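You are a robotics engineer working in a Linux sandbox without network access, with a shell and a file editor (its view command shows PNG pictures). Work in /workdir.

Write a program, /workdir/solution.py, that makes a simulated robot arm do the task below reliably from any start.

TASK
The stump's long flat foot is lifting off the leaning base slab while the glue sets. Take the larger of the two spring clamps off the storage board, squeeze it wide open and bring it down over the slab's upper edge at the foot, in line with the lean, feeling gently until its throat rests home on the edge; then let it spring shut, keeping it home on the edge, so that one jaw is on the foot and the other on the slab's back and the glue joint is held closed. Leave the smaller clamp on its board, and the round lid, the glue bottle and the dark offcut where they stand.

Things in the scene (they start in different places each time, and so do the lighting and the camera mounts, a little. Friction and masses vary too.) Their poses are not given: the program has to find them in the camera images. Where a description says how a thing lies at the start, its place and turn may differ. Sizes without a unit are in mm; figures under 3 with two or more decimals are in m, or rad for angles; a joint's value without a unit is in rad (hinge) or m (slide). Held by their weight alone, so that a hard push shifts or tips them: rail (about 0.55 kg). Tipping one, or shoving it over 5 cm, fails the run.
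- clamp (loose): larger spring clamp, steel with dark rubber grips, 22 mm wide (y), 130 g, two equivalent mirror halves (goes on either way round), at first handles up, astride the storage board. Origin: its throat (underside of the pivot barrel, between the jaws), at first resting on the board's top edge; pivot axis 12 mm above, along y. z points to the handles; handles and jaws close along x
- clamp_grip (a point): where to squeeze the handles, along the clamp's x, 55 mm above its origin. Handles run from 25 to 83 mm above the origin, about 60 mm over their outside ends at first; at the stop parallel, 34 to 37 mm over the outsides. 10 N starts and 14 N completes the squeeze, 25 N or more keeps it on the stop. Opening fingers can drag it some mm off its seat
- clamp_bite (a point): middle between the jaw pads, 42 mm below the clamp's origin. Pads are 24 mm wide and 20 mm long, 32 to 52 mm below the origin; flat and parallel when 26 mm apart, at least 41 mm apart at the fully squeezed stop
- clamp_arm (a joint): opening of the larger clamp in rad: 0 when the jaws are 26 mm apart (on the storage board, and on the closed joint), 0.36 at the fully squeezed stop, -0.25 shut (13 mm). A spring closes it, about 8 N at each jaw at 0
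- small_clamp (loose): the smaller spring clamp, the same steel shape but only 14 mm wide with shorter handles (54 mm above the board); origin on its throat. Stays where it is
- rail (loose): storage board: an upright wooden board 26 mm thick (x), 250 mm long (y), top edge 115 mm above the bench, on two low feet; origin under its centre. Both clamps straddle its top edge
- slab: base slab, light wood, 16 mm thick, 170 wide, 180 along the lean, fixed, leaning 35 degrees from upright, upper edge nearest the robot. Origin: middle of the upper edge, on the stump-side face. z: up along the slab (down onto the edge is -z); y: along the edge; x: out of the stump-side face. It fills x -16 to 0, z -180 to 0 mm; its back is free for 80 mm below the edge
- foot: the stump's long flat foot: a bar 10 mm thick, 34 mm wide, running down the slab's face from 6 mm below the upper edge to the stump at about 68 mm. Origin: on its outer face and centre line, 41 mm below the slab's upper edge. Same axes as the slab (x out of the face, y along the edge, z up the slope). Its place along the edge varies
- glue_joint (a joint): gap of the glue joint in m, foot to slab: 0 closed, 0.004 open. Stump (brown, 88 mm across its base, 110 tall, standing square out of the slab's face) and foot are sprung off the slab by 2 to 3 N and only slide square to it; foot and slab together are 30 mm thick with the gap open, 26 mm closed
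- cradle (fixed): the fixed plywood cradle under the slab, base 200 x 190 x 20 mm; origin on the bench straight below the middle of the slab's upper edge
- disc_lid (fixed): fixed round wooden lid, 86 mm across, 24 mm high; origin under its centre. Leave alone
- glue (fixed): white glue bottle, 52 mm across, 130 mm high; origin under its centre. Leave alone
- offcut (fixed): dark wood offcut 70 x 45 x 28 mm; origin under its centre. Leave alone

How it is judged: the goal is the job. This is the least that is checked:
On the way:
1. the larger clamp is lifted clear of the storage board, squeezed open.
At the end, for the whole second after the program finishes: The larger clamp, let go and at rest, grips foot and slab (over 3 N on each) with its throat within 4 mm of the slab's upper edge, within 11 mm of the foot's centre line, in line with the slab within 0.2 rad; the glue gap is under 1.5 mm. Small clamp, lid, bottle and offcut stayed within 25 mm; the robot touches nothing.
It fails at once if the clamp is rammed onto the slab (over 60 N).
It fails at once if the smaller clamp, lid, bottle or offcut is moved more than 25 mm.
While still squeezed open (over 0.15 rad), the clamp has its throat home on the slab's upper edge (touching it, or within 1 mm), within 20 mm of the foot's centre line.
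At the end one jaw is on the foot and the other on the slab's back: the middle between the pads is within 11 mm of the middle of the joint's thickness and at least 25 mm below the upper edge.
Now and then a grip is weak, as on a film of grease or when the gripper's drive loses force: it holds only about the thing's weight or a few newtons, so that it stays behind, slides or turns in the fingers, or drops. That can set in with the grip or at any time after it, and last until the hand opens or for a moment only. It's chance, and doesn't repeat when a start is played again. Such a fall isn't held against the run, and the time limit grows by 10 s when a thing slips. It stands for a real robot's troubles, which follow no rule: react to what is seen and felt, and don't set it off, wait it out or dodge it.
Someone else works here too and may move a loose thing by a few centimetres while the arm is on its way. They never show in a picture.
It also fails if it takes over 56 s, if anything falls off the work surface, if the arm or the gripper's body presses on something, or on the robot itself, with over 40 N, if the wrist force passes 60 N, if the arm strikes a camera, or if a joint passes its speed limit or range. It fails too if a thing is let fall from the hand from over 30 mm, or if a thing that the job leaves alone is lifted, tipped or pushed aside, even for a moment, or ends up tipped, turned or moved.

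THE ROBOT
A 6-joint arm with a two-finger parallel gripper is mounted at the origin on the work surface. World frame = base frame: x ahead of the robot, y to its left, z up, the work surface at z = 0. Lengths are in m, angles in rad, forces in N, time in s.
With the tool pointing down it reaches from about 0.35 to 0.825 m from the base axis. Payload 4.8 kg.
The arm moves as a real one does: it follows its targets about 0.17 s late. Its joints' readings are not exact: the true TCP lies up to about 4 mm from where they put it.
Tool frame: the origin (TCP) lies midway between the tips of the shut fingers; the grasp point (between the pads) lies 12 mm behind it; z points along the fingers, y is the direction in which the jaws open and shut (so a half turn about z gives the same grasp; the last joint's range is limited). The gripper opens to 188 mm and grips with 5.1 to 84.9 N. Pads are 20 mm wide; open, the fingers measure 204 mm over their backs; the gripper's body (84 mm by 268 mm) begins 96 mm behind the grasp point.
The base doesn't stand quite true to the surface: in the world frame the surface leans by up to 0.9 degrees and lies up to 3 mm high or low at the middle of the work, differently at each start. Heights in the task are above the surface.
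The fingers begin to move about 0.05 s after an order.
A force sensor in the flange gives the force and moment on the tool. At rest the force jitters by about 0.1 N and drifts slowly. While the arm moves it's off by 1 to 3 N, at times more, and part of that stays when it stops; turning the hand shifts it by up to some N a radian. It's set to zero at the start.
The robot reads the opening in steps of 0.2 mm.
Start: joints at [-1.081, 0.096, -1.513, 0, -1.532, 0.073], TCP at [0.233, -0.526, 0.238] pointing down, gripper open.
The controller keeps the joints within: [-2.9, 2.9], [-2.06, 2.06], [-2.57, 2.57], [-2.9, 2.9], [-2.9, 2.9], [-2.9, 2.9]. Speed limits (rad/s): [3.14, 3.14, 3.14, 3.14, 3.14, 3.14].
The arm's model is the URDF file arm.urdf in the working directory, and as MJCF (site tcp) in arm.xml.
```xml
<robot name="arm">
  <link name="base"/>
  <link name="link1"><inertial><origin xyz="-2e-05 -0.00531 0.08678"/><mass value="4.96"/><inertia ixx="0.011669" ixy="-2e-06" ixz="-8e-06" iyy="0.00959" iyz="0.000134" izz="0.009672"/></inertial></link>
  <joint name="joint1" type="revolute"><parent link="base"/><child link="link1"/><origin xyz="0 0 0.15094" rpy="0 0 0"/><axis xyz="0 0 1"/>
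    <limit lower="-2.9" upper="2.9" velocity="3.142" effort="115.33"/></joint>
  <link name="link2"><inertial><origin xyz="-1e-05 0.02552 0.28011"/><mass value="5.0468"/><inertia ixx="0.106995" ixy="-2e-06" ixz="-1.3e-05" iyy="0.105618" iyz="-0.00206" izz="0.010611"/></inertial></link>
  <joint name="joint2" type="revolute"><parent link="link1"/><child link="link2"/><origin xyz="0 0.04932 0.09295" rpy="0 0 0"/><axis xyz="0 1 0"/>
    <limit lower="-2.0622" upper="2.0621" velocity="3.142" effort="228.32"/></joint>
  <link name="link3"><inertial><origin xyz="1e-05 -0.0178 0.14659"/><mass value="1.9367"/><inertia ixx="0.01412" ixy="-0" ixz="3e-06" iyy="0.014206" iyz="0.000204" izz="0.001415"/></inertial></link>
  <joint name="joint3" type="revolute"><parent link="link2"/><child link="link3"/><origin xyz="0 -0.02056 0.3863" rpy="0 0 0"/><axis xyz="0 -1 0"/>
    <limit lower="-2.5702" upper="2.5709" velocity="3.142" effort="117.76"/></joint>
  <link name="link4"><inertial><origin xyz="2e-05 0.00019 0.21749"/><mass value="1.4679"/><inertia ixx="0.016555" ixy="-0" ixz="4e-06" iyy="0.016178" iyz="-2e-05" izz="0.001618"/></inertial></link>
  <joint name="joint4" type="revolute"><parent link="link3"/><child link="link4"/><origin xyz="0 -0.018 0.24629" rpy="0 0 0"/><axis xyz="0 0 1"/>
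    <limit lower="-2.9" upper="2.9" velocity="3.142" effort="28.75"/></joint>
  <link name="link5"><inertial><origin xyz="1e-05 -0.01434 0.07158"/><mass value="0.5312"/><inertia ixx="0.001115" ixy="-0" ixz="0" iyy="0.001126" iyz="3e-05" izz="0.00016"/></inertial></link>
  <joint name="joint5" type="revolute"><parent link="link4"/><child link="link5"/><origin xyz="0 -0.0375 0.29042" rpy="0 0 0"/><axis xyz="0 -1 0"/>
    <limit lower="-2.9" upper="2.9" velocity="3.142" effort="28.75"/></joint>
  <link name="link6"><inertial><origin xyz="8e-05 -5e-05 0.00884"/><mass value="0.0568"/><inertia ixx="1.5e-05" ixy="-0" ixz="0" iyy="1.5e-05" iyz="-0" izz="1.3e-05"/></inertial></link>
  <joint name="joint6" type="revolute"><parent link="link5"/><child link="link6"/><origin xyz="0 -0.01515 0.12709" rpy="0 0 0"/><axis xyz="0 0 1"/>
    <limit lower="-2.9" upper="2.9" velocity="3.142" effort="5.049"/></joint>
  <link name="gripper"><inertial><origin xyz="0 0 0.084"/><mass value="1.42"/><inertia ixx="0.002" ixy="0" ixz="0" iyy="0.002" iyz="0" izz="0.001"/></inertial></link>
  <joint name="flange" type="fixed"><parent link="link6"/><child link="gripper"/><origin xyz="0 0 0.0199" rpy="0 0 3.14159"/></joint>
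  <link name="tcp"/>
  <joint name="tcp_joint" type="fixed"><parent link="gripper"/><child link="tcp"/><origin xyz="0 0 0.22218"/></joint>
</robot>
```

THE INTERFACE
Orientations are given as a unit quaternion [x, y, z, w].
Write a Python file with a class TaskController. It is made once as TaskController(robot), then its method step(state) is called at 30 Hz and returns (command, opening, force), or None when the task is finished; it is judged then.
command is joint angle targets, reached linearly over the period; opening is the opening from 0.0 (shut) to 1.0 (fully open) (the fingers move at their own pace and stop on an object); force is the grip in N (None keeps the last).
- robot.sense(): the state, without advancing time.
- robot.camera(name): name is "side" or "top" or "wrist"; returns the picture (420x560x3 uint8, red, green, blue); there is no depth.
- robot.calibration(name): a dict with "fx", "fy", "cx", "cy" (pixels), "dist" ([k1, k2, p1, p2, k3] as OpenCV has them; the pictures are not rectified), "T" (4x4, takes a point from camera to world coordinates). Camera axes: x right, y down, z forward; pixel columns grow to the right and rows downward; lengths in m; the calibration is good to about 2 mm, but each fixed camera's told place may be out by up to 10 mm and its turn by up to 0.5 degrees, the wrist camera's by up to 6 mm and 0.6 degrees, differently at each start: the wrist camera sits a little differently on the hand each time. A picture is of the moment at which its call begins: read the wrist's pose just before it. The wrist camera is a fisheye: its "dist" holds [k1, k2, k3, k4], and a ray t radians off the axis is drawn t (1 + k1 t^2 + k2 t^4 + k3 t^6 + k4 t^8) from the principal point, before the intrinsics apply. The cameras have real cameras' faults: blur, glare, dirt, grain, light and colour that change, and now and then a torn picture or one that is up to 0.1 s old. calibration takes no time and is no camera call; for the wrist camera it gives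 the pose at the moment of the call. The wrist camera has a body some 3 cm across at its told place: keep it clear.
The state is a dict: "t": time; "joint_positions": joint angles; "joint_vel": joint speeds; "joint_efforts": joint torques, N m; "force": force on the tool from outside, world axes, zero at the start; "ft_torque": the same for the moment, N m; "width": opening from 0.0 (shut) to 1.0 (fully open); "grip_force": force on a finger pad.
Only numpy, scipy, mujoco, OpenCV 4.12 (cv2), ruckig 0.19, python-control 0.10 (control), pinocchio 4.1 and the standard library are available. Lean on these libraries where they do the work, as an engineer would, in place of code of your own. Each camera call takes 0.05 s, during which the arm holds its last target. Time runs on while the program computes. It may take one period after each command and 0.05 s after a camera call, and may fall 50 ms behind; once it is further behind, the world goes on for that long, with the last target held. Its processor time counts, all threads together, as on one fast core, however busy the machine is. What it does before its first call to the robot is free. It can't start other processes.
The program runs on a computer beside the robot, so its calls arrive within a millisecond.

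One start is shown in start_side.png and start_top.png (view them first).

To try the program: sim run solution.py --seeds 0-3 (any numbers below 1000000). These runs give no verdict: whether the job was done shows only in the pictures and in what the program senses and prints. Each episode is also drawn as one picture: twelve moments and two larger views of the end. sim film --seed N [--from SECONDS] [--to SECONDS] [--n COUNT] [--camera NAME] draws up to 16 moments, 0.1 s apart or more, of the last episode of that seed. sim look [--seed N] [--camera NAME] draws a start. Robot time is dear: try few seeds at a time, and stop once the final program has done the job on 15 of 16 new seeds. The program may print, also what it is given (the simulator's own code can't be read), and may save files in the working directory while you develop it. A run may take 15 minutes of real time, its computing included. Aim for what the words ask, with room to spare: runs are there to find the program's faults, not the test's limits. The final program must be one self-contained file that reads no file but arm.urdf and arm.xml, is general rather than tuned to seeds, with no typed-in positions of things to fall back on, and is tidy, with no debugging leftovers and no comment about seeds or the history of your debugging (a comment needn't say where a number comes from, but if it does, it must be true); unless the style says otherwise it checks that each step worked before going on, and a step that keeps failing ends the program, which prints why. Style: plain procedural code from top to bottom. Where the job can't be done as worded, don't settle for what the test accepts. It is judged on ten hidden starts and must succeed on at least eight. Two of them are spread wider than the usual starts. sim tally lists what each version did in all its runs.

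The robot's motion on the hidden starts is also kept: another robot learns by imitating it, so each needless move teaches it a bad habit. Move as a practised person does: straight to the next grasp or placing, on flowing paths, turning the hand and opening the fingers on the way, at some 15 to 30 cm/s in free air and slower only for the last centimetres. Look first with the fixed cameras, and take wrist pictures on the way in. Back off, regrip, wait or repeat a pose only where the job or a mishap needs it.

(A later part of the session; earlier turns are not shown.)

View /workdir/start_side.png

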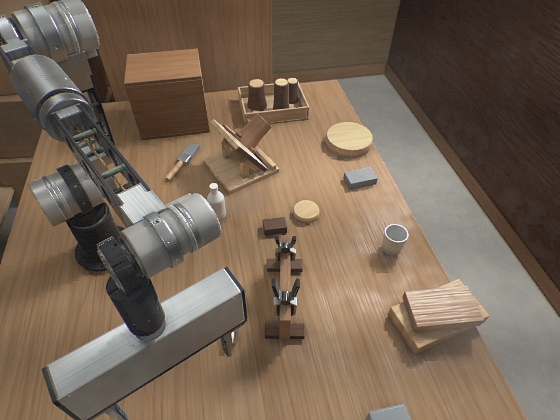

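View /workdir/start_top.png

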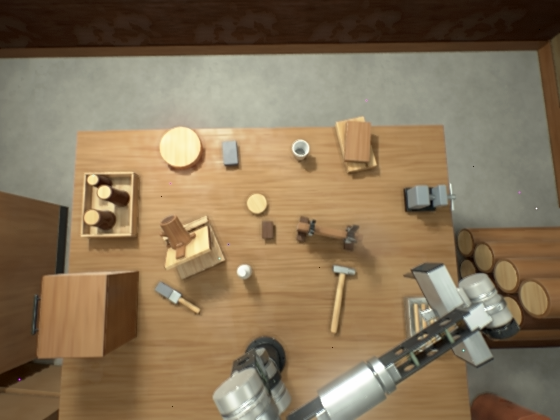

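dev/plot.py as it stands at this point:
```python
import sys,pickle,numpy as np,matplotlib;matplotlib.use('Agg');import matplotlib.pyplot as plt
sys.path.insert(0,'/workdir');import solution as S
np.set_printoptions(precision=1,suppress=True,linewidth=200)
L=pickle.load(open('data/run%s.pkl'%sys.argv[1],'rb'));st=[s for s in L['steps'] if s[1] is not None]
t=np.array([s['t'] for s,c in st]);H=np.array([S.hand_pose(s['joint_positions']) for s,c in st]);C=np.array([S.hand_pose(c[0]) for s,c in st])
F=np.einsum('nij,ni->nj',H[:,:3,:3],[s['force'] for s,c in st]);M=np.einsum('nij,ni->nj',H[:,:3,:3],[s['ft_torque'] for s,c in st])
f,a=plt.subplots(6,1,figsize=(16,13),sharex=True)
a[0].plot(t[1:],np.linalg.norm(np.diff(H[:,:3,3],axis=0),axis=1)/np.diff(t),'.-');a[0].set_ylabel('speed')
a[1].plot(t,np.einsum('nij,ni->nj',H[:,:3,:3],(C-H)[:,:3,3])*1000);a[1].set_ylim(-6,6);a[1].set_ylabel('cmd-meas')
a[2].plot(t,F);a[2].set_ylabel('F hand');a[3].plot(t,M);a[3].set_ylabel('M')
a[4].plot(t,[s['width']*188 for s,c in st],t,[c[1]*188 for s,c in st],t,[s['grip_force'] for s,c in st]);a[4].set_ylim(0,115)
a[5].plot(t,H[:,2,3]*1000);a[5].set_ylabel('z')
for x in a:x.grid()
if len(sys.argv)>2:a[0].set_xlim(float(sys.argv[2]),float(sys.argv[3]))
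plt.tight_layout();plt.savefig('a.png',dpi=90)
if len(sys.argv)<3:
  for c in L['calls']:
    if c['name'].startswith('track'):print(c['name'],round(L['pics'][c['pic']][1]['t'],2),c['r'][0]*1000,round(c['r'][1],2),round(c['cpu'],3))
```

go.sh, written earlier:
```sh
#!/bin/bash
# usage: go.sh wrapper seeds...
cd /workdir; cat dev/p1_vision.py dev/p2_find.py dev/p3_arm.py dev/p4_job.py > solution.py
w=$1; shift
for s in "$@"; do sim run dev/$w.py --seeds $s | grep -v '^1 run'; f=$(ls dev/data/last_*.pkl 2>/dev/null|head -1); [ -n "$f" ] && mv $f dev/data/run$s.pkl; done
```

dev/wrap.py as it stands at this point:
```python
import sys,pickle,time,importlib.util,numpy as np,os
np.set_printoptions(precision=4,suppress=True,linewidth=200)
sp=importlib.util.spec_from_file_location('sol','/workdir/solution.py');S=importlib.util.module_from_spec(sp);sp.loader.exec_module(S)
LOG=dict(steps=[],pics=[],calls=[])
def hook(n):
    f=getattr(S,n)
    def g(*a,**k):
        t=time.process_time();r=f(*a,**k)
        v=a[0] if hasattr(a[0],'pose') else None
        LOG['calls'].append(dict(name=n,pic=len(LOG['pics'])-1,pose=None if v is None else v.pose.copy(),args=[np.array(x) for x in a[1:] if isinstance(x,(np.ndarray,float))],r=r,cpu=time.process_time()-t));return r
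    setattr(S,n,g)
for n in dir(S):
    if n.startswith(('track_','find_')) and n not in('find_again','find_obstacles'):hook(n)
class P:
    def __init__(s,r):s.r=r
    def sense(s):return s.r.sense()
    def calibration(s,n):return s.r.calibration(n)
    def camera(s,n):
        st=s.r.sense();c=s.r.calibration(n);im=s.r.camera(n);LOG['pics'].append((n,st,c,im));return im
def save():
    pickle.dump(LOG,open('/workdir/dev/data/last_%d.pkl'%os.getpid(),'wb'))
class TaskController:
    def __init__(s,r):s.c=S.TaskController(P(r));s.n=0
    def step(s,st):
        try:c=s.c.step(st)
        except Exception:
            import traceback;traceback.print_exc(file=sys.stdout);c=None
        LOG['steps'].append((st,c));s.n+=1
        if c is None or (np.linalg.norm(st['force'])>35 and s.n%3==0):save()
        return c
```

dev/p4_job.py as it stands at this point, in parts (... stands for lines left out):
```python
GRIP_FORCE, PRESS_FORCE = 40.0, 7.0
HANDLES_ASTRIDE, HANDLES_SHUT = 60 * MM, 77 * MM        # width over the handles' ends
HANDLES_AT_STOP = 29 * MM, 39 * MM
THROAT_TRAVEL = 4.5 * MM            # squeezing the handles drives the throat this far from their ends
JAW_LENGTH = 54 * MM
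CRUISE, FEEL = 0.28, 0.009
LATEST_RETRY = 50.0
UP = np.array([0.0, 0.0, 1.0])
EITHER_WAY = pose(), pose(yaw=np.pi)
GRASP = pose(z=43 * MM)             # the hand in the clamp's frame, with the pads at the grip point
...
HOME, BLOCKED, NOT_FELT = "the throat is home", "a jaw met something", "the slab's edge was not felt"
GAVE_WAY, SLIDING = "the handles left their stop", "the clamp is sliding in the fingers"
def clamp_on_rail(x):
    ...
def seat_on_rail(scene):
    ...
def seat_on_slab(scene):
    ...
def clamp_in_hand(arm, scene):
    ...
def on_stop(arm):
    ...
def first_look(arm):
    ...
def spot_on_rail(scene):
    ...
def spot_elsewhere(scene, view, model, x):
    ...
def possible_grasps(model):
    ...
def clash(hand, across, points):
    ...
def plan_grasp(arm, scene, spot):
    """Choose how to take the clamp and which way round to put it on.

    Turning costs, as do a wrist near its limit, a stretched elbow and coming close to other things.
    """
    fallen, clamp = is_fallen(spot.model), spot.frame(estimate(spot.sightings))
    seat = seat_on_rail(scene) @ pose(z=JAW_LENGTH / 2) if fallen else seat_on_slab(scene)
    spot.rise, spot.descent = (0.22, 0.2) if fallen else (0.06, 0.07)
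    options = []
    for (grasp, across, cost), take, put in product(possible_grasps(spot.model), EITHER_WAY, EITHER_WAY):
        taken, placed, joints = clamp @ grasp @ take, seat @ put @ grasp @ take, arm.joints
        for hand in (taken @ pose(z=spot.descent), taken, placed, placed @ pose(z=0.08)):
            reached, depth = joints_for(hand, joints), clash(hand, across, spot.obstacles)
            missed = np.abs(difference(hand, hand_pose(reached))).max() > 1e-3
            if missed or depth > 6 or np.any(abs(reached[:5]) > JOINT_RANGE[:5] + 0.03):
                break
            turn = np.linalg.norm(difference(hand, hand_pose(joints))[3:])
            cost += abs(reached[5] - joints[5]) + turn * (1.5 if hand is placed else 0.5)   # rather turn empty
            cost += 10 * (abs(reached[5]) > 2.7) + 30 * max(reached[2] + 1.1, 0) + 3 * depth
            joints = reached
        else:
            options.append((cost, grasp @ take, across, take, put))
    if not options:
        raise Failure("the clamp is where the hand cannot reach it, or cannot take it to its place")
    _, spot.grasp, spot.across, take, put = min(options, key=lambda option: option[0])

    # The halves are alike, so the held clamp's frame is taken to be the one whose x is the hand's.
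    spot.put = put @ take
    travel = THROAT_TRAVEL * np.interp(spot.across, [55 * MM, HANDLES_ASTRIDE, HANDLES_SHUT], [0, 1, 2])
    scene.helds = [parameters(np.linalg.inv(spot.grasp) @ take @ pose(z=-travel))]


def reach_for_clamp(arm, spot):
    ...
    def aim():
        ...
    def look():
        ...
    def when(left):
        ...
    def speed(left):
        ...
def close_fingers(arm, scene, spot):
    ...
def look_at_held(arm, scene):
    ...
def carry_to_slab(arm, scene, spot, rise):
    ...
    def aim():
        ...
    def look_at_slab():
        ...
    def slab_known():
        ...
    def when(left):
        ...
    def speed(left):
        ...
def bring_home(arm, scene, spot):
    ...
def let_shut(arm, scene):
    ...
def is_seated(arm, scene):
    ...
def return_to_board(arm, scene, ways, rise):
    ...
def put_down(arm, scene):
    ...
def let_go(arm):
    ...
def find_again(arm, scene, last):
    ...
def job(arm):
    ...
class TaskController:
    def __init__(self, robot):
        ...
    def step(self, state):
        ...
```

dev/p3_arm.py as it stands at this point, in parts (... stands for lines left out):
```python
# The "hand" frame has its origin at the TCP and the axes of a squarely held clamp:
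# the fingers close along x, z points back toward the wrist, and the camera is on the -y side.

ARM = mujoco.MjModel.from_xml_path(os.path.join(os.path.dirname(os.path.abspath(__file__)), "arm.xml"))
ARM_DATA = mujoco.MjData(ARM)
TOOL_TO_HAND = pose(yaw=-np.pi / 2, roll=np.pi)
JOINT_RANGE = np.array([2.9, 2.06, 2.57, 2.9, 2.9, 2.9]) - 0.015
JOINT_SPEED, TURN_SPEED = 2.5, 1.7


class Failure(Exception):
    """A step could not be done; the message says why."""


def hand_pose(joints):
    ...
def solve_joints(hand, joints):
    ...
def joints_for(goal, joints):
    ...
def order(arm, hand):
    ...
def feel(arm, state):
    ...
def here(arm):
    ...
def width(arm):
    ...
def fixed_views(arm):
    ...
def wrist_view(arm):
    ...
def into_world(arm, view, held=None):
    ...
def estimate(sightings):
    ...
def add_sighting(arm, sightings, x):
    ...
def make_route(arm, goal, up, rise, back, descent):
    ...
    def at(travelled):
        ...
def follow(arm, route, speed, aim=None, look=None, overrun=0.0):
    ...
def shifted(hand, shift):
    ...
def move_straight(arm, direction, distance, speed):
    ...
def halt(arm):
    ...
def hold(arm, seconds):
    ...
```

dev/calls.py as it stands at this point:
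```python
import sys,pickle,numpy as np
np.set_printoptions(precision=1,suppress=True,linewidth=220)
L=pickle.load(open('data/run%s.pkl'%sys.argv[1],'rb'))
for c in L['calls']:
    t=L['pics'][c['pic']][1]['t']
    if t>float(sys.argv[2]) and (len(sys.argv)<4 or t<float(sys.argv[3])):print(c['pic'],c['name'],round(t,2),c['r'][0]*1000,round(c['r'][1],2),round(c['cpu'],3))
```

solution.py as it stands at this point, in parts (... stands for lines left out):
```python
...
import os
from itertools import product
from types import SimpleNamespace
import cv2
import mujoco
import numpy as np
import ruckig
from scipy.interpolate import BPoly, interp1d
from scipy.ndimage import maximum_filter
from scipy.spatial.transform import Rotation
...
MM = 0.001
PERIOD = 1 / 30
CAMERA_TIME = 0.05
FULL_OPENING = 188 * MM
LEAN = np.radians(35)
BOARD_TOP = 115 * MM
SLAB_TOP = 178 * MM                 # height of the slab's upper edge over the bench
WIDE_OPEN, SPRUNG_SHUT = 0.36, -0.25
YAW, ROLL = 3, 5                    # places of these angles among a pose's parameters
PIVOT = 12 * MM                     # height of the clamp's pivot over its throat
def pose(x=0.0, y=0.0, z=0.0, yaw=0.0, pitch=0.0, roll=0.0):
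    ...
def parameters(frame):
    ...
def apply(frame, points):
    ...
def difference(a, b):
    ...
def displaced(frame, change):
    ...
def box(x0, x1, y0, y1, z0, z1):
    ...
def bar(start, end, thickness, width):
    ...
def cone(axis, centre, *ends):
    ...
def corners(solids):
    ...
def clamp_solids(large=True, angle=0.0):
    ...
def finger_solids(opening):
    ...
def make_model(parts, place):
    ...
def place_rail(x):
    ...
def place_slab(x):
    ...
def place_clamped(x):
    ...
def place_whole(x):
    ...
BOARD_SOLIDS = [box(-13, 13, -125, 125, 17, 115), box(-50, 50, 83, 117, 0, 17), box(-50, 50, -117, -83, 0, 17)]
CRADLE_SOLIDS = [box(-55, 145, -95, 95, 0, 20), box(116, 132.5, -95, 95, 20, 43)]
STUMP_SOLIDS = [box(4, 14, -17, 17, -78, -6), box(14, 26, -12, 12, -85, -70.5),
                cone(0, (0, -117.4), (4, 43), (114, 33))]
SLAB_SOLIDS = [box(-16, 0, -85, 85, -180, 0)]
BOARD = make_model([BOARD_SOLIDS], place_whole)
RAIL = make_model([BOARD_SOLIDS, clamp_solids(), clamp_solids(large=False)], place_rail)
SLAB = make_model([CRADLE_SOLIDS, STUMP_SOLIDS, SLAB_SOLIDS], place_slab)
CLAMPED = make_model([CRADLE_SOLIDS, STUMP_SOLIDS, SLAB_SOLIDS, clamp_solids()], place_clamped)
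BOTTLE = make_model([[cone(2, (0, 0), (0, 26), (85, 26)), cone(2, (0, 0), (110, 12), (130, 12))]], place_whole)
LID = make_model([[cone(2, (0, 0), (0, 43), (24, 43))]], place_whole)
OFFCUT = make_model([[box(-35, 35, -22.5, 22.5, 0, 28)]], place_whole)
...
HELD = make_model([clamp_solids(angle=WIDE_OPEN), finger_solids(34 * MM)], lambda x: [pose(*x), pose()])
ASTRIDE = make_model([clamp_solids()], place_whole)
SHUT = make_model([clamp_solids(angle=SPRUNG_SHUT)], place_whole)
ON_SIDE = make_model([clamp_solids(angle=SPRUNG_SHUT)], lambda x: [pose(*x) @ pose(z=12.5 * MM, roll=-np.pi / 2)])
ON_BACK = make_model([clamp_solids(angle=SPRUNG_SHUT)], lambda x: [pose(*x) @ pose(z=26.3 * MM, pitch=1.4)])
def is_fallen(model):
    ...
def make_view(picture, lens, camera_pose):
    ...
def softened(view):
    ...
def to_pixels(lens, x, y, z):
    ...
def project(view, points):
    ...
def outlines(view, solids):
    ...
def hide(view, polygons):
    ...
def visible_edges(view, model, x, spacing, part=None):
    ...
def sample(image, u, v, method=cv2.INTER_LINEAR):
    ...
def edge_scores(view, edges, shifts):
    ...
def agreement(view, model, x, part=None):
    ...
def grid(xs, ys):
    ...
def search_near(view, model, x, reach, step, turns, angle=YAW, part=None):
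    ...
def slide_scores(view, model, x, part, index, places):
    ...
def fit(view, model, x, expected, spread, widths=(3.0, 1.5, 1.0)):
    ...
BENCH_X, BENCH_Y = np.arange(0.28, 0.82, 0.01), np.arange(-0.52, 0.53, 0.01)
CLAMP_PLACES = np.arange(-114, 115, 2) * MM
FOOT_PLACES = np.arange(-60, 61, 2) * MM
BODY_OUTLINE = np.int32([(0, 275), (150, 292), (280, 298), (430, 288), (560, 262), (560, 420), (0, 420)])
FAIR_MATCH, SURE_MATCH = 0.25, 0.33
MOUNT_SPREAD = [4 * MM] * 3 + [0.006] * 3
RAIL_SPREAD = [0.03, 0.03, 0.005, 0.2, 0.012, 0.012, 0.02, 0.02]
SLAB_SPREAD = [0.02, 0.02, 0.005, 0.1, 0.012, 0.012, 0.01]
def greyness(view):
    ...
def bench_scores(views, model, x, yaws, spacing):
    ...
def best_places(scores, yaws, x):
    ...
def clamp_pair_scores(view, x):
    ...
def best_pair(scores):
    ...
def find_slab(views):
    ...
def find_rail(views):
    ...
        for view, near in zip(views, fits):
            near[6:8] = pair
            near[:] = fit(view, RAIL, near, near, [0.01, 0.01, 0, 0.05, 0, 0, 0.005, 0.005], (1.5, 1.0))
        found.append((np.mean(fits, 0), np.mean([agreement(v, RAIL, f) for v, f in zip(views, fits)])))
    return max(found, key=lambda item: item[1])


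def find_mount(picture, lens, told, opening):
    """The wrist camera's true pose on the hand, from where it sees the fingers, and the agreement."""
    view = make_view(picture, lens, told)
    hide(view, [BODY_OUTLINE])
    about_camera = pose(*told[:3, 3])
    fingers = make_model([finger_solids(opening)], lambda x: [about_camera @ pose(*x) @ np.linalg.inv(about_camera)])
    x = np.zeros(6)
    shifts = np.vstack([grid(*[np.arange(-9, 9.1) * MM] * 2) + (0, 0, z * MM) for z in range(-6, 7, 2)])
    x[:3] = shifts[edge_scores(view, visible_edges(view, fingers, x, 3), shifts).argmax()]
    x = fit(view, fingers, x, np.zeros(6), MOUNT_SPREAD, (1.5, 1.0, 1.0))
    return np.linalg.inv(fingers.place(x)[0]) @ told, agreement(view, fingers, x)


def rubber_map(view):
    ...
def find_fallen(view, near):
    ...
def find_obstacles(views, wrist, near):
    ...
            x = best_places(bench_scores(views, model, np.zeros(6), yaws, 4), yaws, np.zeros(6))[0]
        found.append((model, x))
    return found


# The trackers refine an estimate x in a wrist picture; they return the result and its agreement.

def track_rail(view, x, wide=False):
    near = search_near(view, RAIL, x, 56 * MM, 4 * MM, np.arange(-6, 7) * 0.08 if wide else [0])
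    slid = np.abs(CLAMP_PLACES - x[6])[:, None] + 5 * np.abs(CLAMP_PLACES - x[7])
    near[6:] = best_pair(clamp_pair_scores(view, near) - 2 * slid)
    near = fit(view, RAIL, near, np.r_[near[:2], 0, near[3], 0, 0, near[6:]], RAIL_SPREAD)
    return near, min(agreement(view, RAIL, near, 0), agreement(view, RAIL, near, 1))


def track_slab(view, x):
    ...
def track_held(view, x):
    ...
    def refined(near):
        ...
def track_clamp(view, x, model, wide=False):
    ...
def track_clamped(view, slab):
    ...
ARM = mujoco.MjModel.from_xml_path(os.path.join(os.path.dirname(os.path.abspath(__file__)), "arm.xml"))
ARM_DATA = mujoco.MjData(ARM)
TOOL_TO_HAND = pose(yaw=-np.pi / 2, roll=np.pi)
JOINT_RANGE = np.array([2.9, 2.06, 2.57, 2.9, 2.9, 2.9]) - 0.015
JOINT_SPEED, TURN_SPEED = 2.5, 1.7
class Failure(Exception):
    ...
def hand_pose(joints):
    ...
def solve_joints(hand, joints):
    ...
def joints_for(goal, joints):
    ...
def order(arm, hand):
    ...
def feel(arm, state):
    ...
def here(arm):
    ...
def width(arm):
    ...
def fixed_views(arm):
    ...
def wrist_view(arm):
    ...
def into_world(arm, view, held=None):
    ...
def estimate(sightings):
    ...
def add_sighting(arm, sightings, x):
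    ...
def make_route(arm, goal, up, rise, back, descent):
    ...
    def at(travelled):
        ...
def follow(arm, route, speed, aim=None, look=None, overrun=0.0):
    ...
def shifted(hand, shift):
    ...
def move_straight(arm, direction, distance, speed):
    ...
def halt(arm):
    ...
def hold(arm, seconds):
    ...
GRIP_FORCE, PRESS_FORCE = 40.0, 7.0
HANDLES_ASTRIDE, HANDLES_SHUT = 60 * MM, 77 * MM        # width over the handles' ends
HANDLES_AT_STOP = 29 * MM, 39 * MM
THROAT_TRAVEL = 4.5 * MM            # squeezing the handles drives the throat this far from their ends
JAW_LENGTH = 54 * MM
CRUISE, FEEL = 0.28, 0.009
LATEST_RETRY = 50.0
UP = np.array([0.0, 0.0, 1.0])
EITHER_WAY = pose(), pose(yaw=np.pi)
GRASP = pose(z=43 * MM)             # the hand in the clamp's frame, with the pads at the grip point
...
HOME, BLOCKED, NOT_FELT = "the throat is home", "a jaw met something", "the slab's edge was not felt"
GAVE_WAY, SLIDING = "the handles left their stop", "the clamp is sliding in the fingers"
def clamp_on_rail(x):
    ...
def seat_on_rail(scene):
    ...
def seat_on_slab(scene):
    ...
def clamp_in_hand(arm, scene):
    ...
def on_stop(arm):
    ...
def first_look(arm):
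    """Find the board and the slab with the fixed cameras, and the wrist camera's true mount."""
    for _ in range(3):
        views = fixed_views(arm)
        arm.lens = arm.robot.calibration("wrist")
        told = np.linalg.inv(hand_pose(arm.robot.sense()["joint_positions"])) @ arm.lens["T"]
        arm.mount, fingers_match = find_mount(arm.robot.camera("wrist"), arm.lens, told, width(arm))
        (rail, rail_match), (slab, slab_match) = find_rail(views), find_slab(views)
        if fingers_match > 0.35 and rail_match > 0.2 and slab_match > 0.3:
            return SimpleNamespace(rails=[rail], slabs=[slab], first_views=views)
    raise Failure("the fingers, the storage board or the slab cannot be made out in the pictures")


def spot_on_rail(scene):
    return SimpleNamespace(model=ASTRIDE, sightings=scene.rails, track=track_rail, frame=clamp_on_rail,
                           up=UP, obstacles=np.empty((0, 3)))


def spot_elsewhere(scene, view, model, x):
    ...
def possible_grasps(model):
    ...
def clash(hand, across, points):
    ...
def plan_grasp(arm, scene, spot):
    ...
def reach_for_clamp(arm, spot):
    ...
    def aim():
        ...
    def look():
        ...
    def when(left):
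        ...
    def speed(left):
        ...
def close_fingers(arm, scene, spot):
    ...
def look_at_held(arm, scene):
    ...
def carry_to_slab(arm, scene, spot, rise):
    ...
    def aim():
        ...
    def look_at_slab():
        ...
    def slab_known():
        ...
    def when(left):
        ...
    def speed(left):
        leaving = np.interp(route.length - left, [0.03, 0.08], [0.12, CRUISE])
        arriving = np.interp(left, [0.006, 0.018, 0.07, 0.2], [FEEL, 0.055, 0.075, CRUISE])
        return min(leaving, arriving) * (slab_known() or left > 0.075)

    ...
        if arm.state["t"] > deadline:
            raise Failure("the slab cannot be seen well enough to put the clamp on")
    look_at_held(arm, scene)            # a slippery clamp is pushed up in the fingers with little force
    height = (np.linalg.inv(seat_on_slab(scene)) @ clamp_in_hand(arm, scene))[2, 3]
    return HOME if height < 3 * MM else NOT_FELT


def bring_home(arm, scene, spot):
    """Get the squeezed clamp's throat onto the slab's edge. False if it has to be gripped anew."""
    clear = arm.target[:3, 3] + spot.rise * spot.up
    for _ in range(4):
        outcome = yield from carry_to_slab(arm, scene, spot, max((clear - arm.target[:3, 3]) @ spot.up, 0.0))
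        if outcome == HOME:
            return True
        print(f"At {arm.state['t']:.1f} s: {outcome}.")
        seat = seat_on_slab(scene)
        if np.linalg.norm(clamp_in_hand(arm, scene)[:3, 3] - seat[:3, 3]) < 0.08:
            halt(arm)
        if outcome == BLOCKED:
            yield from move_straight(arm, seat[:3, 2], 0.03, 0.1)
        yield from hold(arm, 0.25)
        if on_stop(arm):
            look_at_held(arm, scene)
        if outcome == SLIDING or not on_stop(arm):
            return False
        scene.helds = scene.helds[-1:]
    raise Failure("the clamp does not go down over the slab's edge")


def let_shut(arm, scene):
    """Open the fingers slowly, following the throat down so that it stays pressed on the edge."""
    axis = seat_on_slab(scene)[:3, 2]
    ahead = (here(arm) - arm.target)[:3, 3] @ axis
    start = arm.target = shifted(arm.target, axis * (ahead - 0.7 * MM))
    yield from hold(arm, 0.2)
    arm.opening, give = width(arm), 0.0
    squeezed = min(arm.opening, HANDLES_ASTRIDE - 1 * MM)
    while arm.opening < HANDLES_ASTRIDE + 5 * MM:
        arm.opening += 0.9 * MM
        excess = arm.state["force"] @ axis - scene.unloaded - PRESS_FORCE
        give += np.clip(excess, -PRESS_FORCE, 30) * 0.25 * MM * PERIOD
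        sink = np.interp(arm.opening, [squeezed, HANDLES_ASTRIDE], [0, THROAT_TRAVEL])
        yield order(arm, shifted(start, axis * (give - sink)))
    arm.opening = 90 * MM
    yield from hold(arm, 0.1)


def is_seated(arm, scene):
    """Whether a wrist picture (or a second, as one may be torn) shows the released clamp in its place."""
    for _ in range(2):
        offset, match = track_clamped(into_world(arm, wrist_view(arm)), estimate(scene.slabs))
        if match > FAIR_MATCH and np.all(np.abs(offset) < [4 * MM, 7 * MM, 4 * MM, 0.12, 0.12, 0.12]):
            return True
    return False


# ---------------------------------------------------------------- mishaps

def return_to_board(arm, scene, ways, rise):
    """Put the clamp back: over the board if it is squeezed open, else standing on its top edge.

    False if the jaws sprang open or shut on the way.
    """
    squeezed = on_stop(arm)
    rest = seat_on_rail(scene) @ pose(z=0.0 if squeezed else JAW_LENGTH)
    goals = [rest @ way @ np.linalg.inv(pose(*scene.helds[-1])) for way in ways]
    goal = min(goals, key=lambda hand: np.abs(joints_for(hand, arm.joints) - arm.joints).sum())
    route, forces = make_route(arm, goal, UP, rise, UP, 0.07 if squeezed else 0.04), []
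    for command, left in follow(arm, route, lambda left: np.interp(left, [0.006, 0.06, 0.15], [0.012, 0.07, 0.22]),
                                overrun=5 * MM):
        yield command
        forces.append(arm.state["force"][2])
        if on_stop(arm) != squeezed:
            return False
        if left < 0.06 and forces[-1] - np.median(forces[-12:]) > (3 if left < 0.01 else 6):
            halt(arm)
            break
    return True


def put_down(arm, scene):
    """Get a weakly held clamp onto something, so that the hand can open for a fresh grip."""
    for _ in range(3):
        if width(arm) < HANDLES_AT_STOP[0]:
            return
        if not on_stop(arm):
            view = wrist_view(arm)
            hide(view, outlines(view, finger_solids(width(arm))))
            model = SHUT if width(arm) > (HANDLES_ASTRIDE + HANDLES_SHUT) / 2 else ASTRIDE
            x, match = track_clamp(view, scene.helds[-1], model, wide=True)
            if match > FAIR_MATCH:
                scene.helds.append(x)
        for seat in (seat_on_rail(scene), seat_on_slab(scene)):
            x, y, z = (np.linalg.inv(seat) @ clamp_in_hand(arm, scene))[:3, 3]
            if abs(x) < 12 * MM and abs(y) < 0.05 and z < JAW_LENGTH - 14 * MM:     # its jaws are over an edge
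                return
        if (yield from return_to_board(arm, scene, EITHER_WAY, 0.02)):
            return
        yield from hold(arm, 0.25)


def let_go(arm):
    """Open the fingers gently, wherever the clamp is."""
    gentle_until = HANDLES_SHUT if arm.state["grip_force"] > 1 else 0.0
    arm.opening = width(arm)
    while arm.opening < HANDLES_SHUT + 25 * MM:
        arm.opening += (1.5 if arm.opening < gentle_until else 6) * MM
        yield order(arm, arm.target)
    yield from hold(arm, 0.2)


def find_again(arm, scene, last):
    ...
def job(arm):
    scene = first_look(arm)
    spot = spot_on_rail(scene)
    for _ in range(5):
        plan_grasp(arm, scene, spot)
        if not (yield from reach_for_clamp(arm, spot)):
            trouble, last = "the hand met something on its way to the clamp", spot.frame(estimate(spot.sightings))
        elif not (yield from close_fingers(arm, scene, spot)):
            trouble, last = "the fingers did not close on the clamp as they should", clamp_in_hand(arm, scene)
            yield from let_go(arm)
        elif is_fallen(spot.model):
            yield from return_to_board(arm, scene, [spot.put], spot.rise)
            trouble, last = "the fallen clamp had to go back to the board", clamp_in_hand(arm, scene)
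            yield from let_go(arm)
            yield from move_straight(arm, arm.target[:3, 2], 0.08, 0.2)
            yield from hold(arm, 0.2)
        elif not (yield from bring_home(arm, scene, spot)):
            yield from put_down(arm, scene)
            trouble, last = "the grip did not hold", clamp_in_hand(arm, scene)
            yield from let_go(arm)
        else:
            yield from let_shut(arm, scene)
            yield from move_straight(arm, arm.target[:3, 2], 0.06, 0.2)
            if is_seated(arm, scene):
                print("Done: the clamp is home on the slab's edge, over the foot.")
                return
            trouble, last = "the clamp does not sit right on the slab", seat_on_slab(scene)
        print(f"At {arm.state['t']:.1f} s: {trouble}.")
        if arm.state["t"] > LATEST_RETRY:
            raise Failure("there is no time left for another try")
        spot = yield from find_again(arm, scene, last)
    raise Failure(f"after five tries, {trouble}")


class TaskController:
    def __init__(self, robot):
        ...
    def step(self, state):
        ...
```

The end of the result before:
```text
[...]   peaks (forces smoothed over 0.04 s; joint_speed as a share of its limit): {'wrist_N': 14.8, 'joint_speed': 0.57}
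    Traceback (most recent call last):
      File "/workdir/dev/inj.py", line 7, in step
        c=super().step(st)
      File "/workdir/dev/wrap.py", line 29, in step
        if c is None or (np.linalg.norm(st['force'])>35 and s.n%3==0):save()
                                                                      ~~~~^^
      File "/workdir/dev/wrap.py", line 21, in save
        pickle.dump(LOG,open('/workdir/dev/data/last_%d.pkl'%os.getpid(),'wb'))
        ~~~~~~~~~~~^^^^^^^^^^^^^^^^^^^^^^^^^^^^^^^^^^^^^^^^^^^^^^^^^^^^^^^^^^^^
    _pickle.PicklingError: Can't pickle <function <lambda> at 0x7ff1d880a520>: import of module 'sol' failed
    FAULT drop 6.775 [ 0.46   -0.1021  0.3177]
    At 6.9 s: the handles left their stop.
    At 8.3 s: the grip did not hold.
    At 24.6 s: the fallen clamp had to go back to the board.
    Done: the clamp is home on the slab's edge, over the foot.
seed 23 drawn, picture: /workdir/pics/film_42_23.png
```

```bash
cd /workdir/dev; sed -i "s/n not in('find_again','find_obstacles')/n not in('find_again','find_obstacles','find_fallen')/" wrap.py; cd ..; sim film --seed 12 --from 19.5 --to 24.0 --n 16 --camera side; sim film --seed 12 --from 19.5 --to 24.0 --n 16 --camera wrist; ls -t pics | head -3
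```

```text
picture: /workdir/pics/part_1_12.png
picture: /workdir/pics/part_2_12.png
part_2_12.png
part_1_12.png
film_42_23.png
```

View /workdir/pics/part_1_12.png

View /workdir/pics/part_2_12.png

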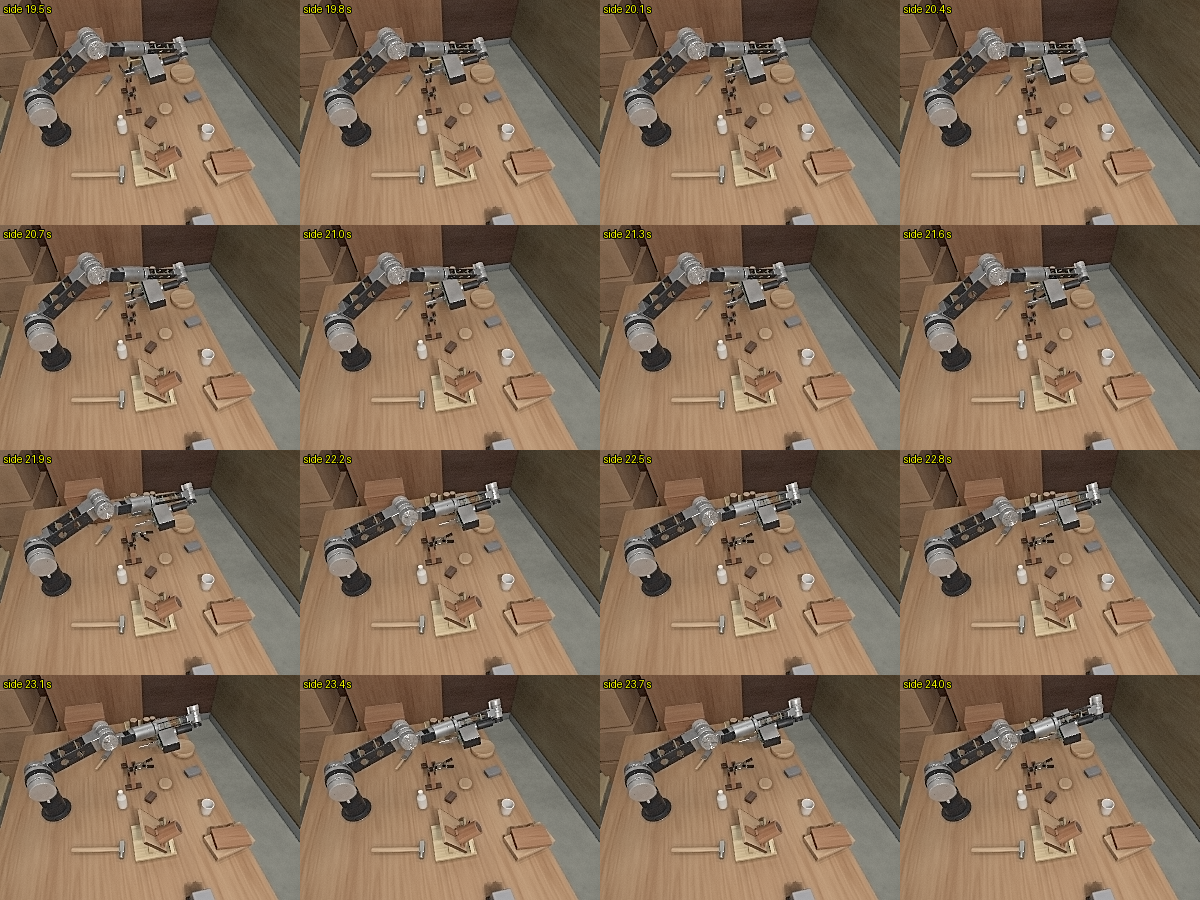

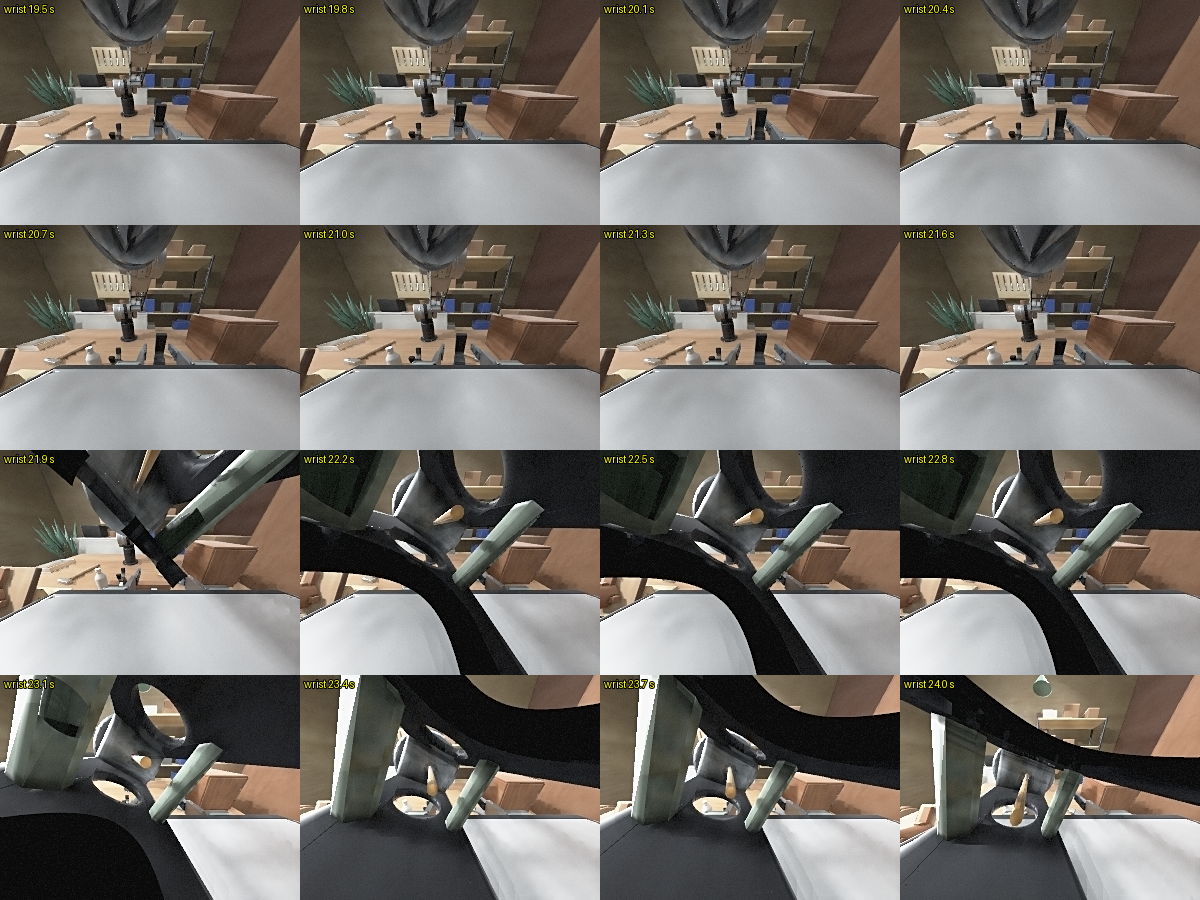

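```bash
cd /workdir/dev; python3 - <<'E'
s=open('p4_job.py').read()
s=s.replace("np.any(abs(reached[:5]) > JOINT_RANGE[:5] + 0.03):","np.any(abs(reached[:5]) > USABLE_RANGE):")
open('p4_job.py','w').write(s)
s=open('p3_arm.py').read()
s=s.replace("JOINT_SPEED, TURN","USABLE_RANGE = np.array([2.9, 2.06, 2.58, 2.9, 2.2])     # folded further, the hand would meet the forearm\nJOINT_SPEED, TURN")
open('p3_arm.py','w').write(s)
E
run(){ echo "== $1 $2 $3"; echo $1 $2 $3 > fault.txt; ./go.sh inj $4 | grep -v printed; }; run weak lift 0.02 24; run blip time 1.6 25; run weak time 2.6 26; run weak insert 0.05 27; OMP_NUM_THREADS=1 python3 end.py 24 25 26 27; python3 plot.py 26 5 24
```

View /workdir/dev/a.png

```text
== weak lift 0.02
seed 24: ran (19.88 s, 0.5 s of it while the program computed)
  peaks (forces smoothed over 0.04 s; joint_speed as a share of its limit): {'wrist_N': 14.91, 'joint_speed': 0.42}
    FAULT weak 6.0917 [0.4304 0.1647 0.1883]
    At 6.1 s: the handles left their stop.
    fault ends 7.9083
    At 8.5 s: the grip did not hold.
    Done: the clamp is home on the slab's edge, over the foot.
seed 24 drawn, picture: /workdir/pics/film_43_24.png
== blip time 1.6
seed 25: ran (23.44 s, 0.46 s of it while the program computed)
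  peaks (forces smoothed over 0.04 s; joint_speed as a share of its limit): {'wrist_N': 16.62, 'joint_speed': 0.27}
    FAULT blip 6.375 [ 0.5233 -0.012   0.3252]
    At 6.4 s: the handles left their stop.
    At 13.2 s: the grip did not hold.
    Done: the clamp is home on the slab's edge, over the foot.
seed 25 drawn, picture: /workdir/pics/film_44_25.png
== weak time 2.6
seed 26: ran (25.32 s, 0.81 s of it while the program computed)
  peaks (forces smoothed over 0.04 s; joint_speed as a share of its limit): {'wrist_N': 14.14, 'joint_speed': 0.26}
    FAULT weak 7.2 [0.4538 0.2114 0.3259]
    At 7.2 s: the handles left their stop.
    fault ends 13.3167
    At 13.9 s: the grip did not hold.
    Done: the clamp is home on the slab's edge, over the foot.
seed 26 drawn, picture: /workdir/pics/film_45_26.png
== weak insert 0.05
seed 27: ran (26.27 s, 0.52 s of it while the program computed)
  peaks (forces smoothed over 0.04 s; joint_speed as a share of its limit): {'wrist_N': 14.46, 'joint_speed': 0.34}
    FAULT weak 9.625 [ 0.4933 -0.1005  0.2543]
    At 9.7 s: the handles left their stop.
    fault ends 15.4417
    At 16.0 s: the grip did not hold.
    Done: the clamp is home on the slab's edge, over the foot.
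seed 27 drawn, picture: /workdir/pics/film_46_27.png
24 clamp in foot frame [ -3.3   2.2  -1.9   9.2 -12.7 -10.2] gap -0.4 match 0.56 held [ -0.9  -0.2 -57.    0.    0.  -40.2]
25 clamp in foot frame [-2.6 -1.5  1.4  0.5 -2.   2.6] gap -0.1 match 0.48 held [ -0.    0.8 -50.7   0.    0.   -5.5]
26 clamp in foot frame [-2.1 -1.4  4.3  6.2 17.3  8.6] gap 0.4 match 0.47 held [ -0.6  -0.9 -53.1   0.    0.   -9.7]
27 clamp in foot frame [-3.9  0.1  0.5  7.9  2.  -6.3] gap -0.9 match 0.53 held [ -0.7  -0.9 -53.8   0.    0.  -37.1]
```

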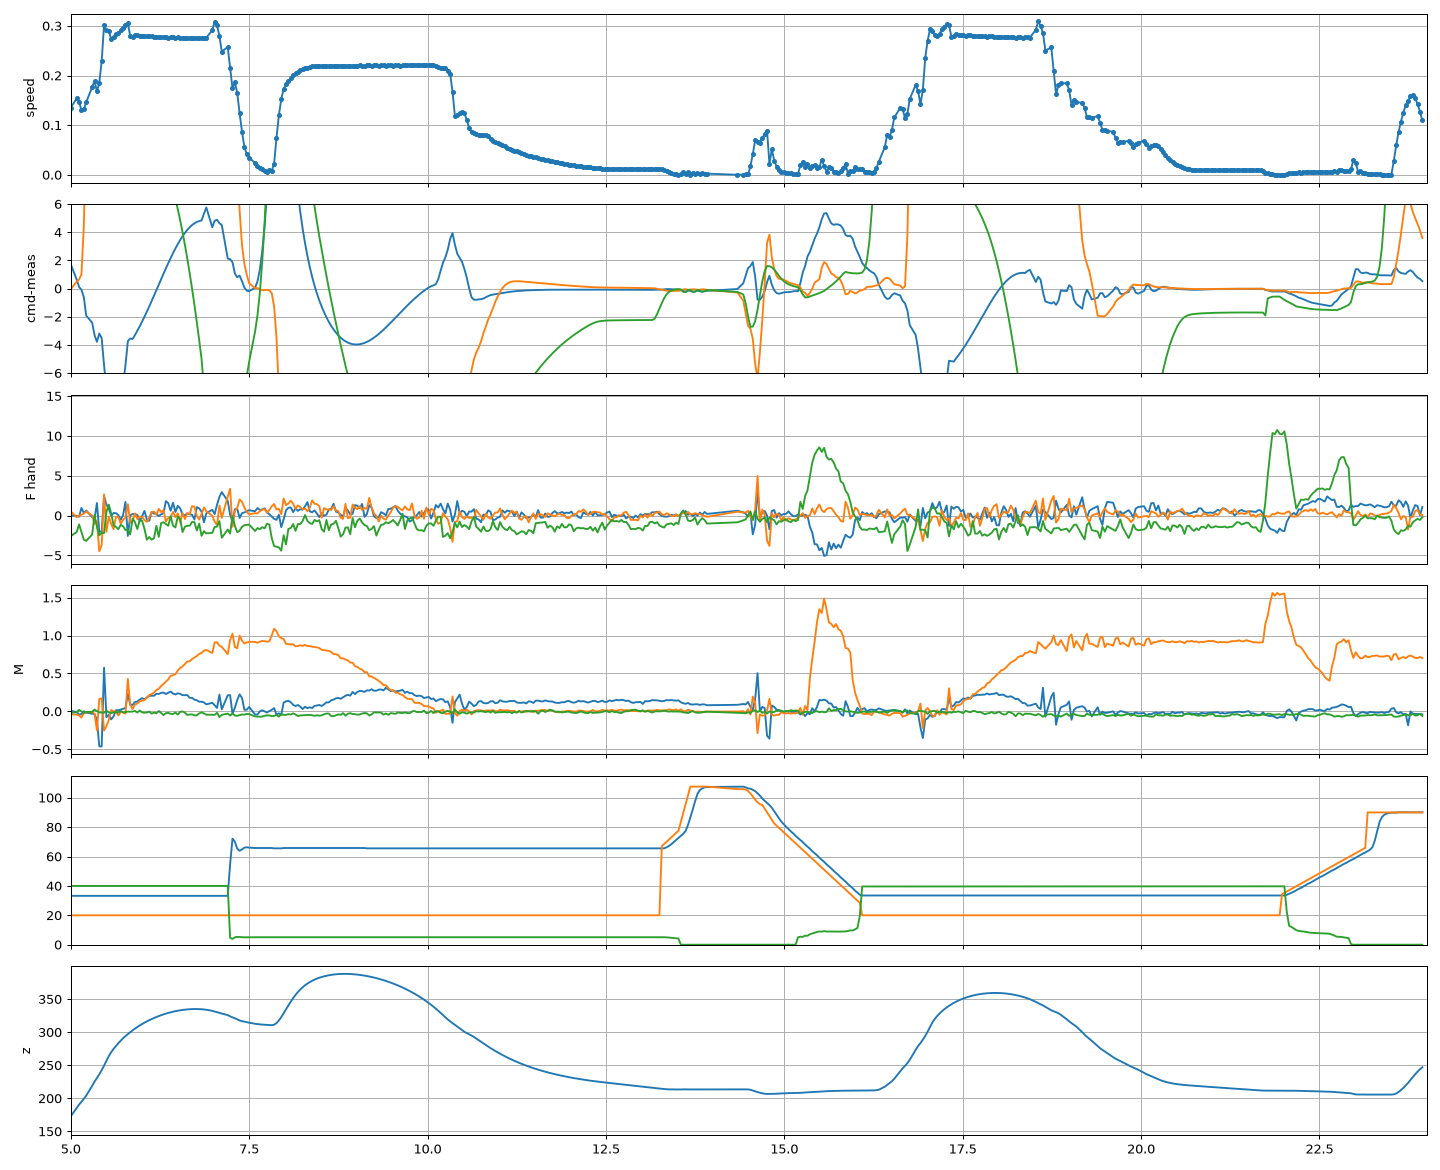

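```bash
cd /workdir/dev; export OMP_NUM_THREADS=1; python3 - <<'E'
s=open('p4_job.py').read()
a=s.index("def bring_home");b=s.index("def let_shut")
s=s[:a]+'''def bring_home(arm, scene, spot):
    """Get the squeezed clamp's throat onto the slab's edge. False if it has to be gripped anew."""
    clear = arm.target[:3, 3] + spot.rise * spot.up
    for _ in range(5):
        outcome = yield from carry_to_slab(arm, scene, spot, max((clear - arm.target[:3, 3]) @ spot.up, 0.01))
        if outcome == HOME:
            return True
        print(f"At {arm.state['t']:.1f} s: {outcome}.")
        seat = seat_on_slab(scene)
        if np.linalg.norm(clamp_in_hand(arm, scene)[:3, 3] - seat[:3, 3]) < 0.08:
            halt(arm)
        if outcome == BLOCKED:
            yield from move_straight(arm, seat[:3, 2], 0.03, 0.1)
        yield from hold(arm, 0.4)       # until the arm is at rest
        if (outcome == SLIDING or not on_stop(arm)) and (yield from put_down(arm, scene)):
            return False
        if on_stop(arm):
            look_at_held(arm, scene)
        scene.helds = scene.helds[-1:]
    raise Failure("the clamp could not be brought down over the slab's edge")


'''+s[b:]
a=s.index("def put_down");b=s.index("def let_go")
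s=s[:a]+'''def put_down(arm, scene):
    """Get a weakly held clamp onto something, so that the hand can open. False if it is still in the air."""
    if width(arm) < HANDLES_AT_STOP[0]:
        return True
    if on_stop(arm):
        look_at_held(arm, scene)
    else:
        view = wrist_view(arm)
        hide(view, outlines(view, finger_solids(width(arm))))
        model = SHUT if width(arm) > (HANDLES_ASTRIDE + HANDLES_SHUT) / 2 else ASTRIDE
        x, match = track_clamp(view, scene.helds[-1], model, wide=True)
        if match > FAIR_MATCH:
            scene.helds.append(x * (0, 1, 1, 0, 0, 1))
    for seat in (seat_on_rail(scene), seat_on_slab(scene)):
        x, y, z = (np.linalg.inv(seat) @ clamp_in_hand(arm, scene))[:3, 3]
        if abs(x) < 12 * MM and abs(y) < 0.05 and z < JAW_LENGTH - 14 * MM:     # its jaws are over that edge
            return True
    return (yield from return_to_board(arm, scene, EITHER_WAY, 0.02))


'''+s[b:]
s=s.replace("            yield from put_down(arm, scene)\n            trouble","            trouble")
s=s.replace('''    False if the jaws sprang open or shut on the way.
    """
    squeezed = on_stop(arm)''','''    False if the jaws sprang open or shut on the way, or the clamp was lost.
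    """
    squeezed, start_width = on_stop(arm), width(arm)''')
s=s.replace('''        if on_stop(arm) != squeezed:
            return False
''','''        if on_stop(arm) != squeezed or width(arm) < min(start_width - 8 * MM, HANDLES_AT_STOP[0]):
            yield from hold(arm, 0.3)
            return False
''')
s=s.replace("np.interp(left, [0.006, 0.06, 0.15], [0.012, 0.07, 0.22])","np.interp(left, [0.008, 0.025, 0.15], [0.012, 0.06, 0.22])")
s=s.replace('''    """Open the fingers slowly, following the throat down so that it stays pressed on the edge."""''','''    """Open the fingers slowly, following the throat down. True if it was felt on the edge throughout."""''')
s=s.replace("arm.opening, give = width(arm), 0.0","arm.opening, give, presses = width(arm), 0.0, []")
s=s.replace('''        excess = arm.state["force"] @ axis - scene.unloaded - PRESS_FORCE
        give += np.clip(excess, -PRESS_FORCE, 30)''','''        presses.append(arm.state["force"] @ axis - scene.unloaded)
        give += np.clip(presses[-1] - PRESS_FORCE, -PRESS_FORCE, 30)''')
s=s.replace('''    arm.opening = 90 * MM
    yield from hold(arm, 0.1)
''','''    arm.opening = 90 * MM
    yield from hold(arm, 0.1)
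    return len(presses) > 25 and min(presses[:25]) > 2
''')
a=s.index("def is_seated");b=s.index("# ---------------------------------------------------------------- mishaps")
s=s[:a]+'''def is_seated(arm, scene, felt):
    """Whether a wrist picture (or a second, as one may be torn) shows the released clamp in its place.

    The picture judges its depth only to a few mm, so there a felt press counts for more.
    """
    allowed = [4 * MM, 7 * MM, (7 if felt else 3.5) * MM, 0.12, 0.12, 0.12]
    for _ in range(2):
        offset, match = track_clamped(into_world(arm, wrist_view(arm)), estimate(scene.slabs))
        if match > FAIR_MATCH and np.all(np.abs(offset) < allowed):
            return True
    return False


'''+s[b:]
s=s.replace("            yield from let_shut(arm, scene)","            felt = yield from let_shut(arm, scene)").replace("if is_seated(arm, scene):","if is_seated(arm, scene, felt):")
s=s.replace("[FEEL, 0.055, 0.075, CRUISE]","[FEEL, 0.055, 0.065, CRUISE]")
open('p4_job.py','w').write(s)
E
cat p1_vision.py p2_find.py p3_arm.py p4_job.py > ../solution.py
cat > t5.py <<'E'
import sys,pickle,numpy as np,glob
sys.path.insert(0,'/workdir');import solution as S
from scipy.ndimage import maximum_filter
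np.set_printoptions(precision=2,suppress=True,linewidth=220)
def margin(v,x):
    P=maximum_filter(S.clamp_pair_scores(v,x),5);i,j=[np.abs(S.CLAMP_PLACES-y).argmin() for y in x[6:8]];return P[i,j]-P[j,i]
for a in sys.argv[1:]:
    L=pickle.load(open('data/run%s.pkl'%a,'rb'));C=lambda n:[k for k in L['calls'] if k['name']==n]
    x=C('find_rail')[0]['r'][0];m=[]
    for p in L['pics'][:2]:
        v=S.make_view(p[3],p[2],p[2]['T']);y=x.copy();y[:6]=S.search_near(v,S.BOARD,x[:6],.02,.002,[0]);m.append(margin(v,y))
    mount=C('find_mount')[-1]['r'][0];w=[];sw=[]
    for k in C('track_rail')[:8]:
        n,st,c,im=L['pics'][k['pic']];v=S.make_view(im,c,mount);S.hide(v,[S.BODY_OUTLINE]+S.outlines(v,S.finger_solids(st['width']*.188)));v.pose=k['pose']
        y=k['r'][0].copy();y[7]=x[7];w.append(margin(v,y))
    print(a,np.array(m),np.array(w))
E
python3 t5.py 1 2 3 5 6 7 8 9 10 11 15 24 25 26 27
```

```text
1 [0.2  0.11] [0.48 0.34 0.47 0.34 0.34 0.41 0.41]
2 [0.09 0.22] [0.22 0.4  0.31 0.49 0.52 0.68 0.76 0.73]
3 [0.11 0.14] [0.31 0.39 0.41 0.72 0.93 0.8  0.86 0.82]
5 [0.2  0.13] [0.3  0.29 0.43 0.72 0.77 0.81 0.83 0.86]
6 [0.31 0.36] [0.41 0.4  0.44 0.35 0.39 0.39 0.44 0.34]
7 [0.23 0.09] [0.39 0.21 0.51 0.7  0.76 0.83 0.86 0.88]
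8 [0.13 0.2 ] [0.38 0.52 0.53 0.9  0.85 0.94 0.96 0.94]
9 [0.07 0.26] [0.35 0.36 0.18 0.26 0.31 0.21 0.34 0.25]
10 [0.51 0.34] [0.49 0.42 0.46 0.37 0.37 0.29 0.25]
11 [0.45 0.21] [0.16 0.46 0.39 0.5  0.61 0.79 0.76 0.87]
15 [0.16 0.21] [0.17 0.22 0.42 0.79 0.79 0.76 0.83]
24 [0.11 0.11] [0.52 0.48 0.71 0.55 0.42 0.49]
25 [0.06 0.2 ] [0.56 0.49 0.65 0.84 0.79 0.85]
26 [0.22 0.33] [0.44 0.3  0.32 0.31 0.34 0.35]
27 [-0.02  0.16] [0.48 0.58 0.68 0.62 0.49 0.47]
```

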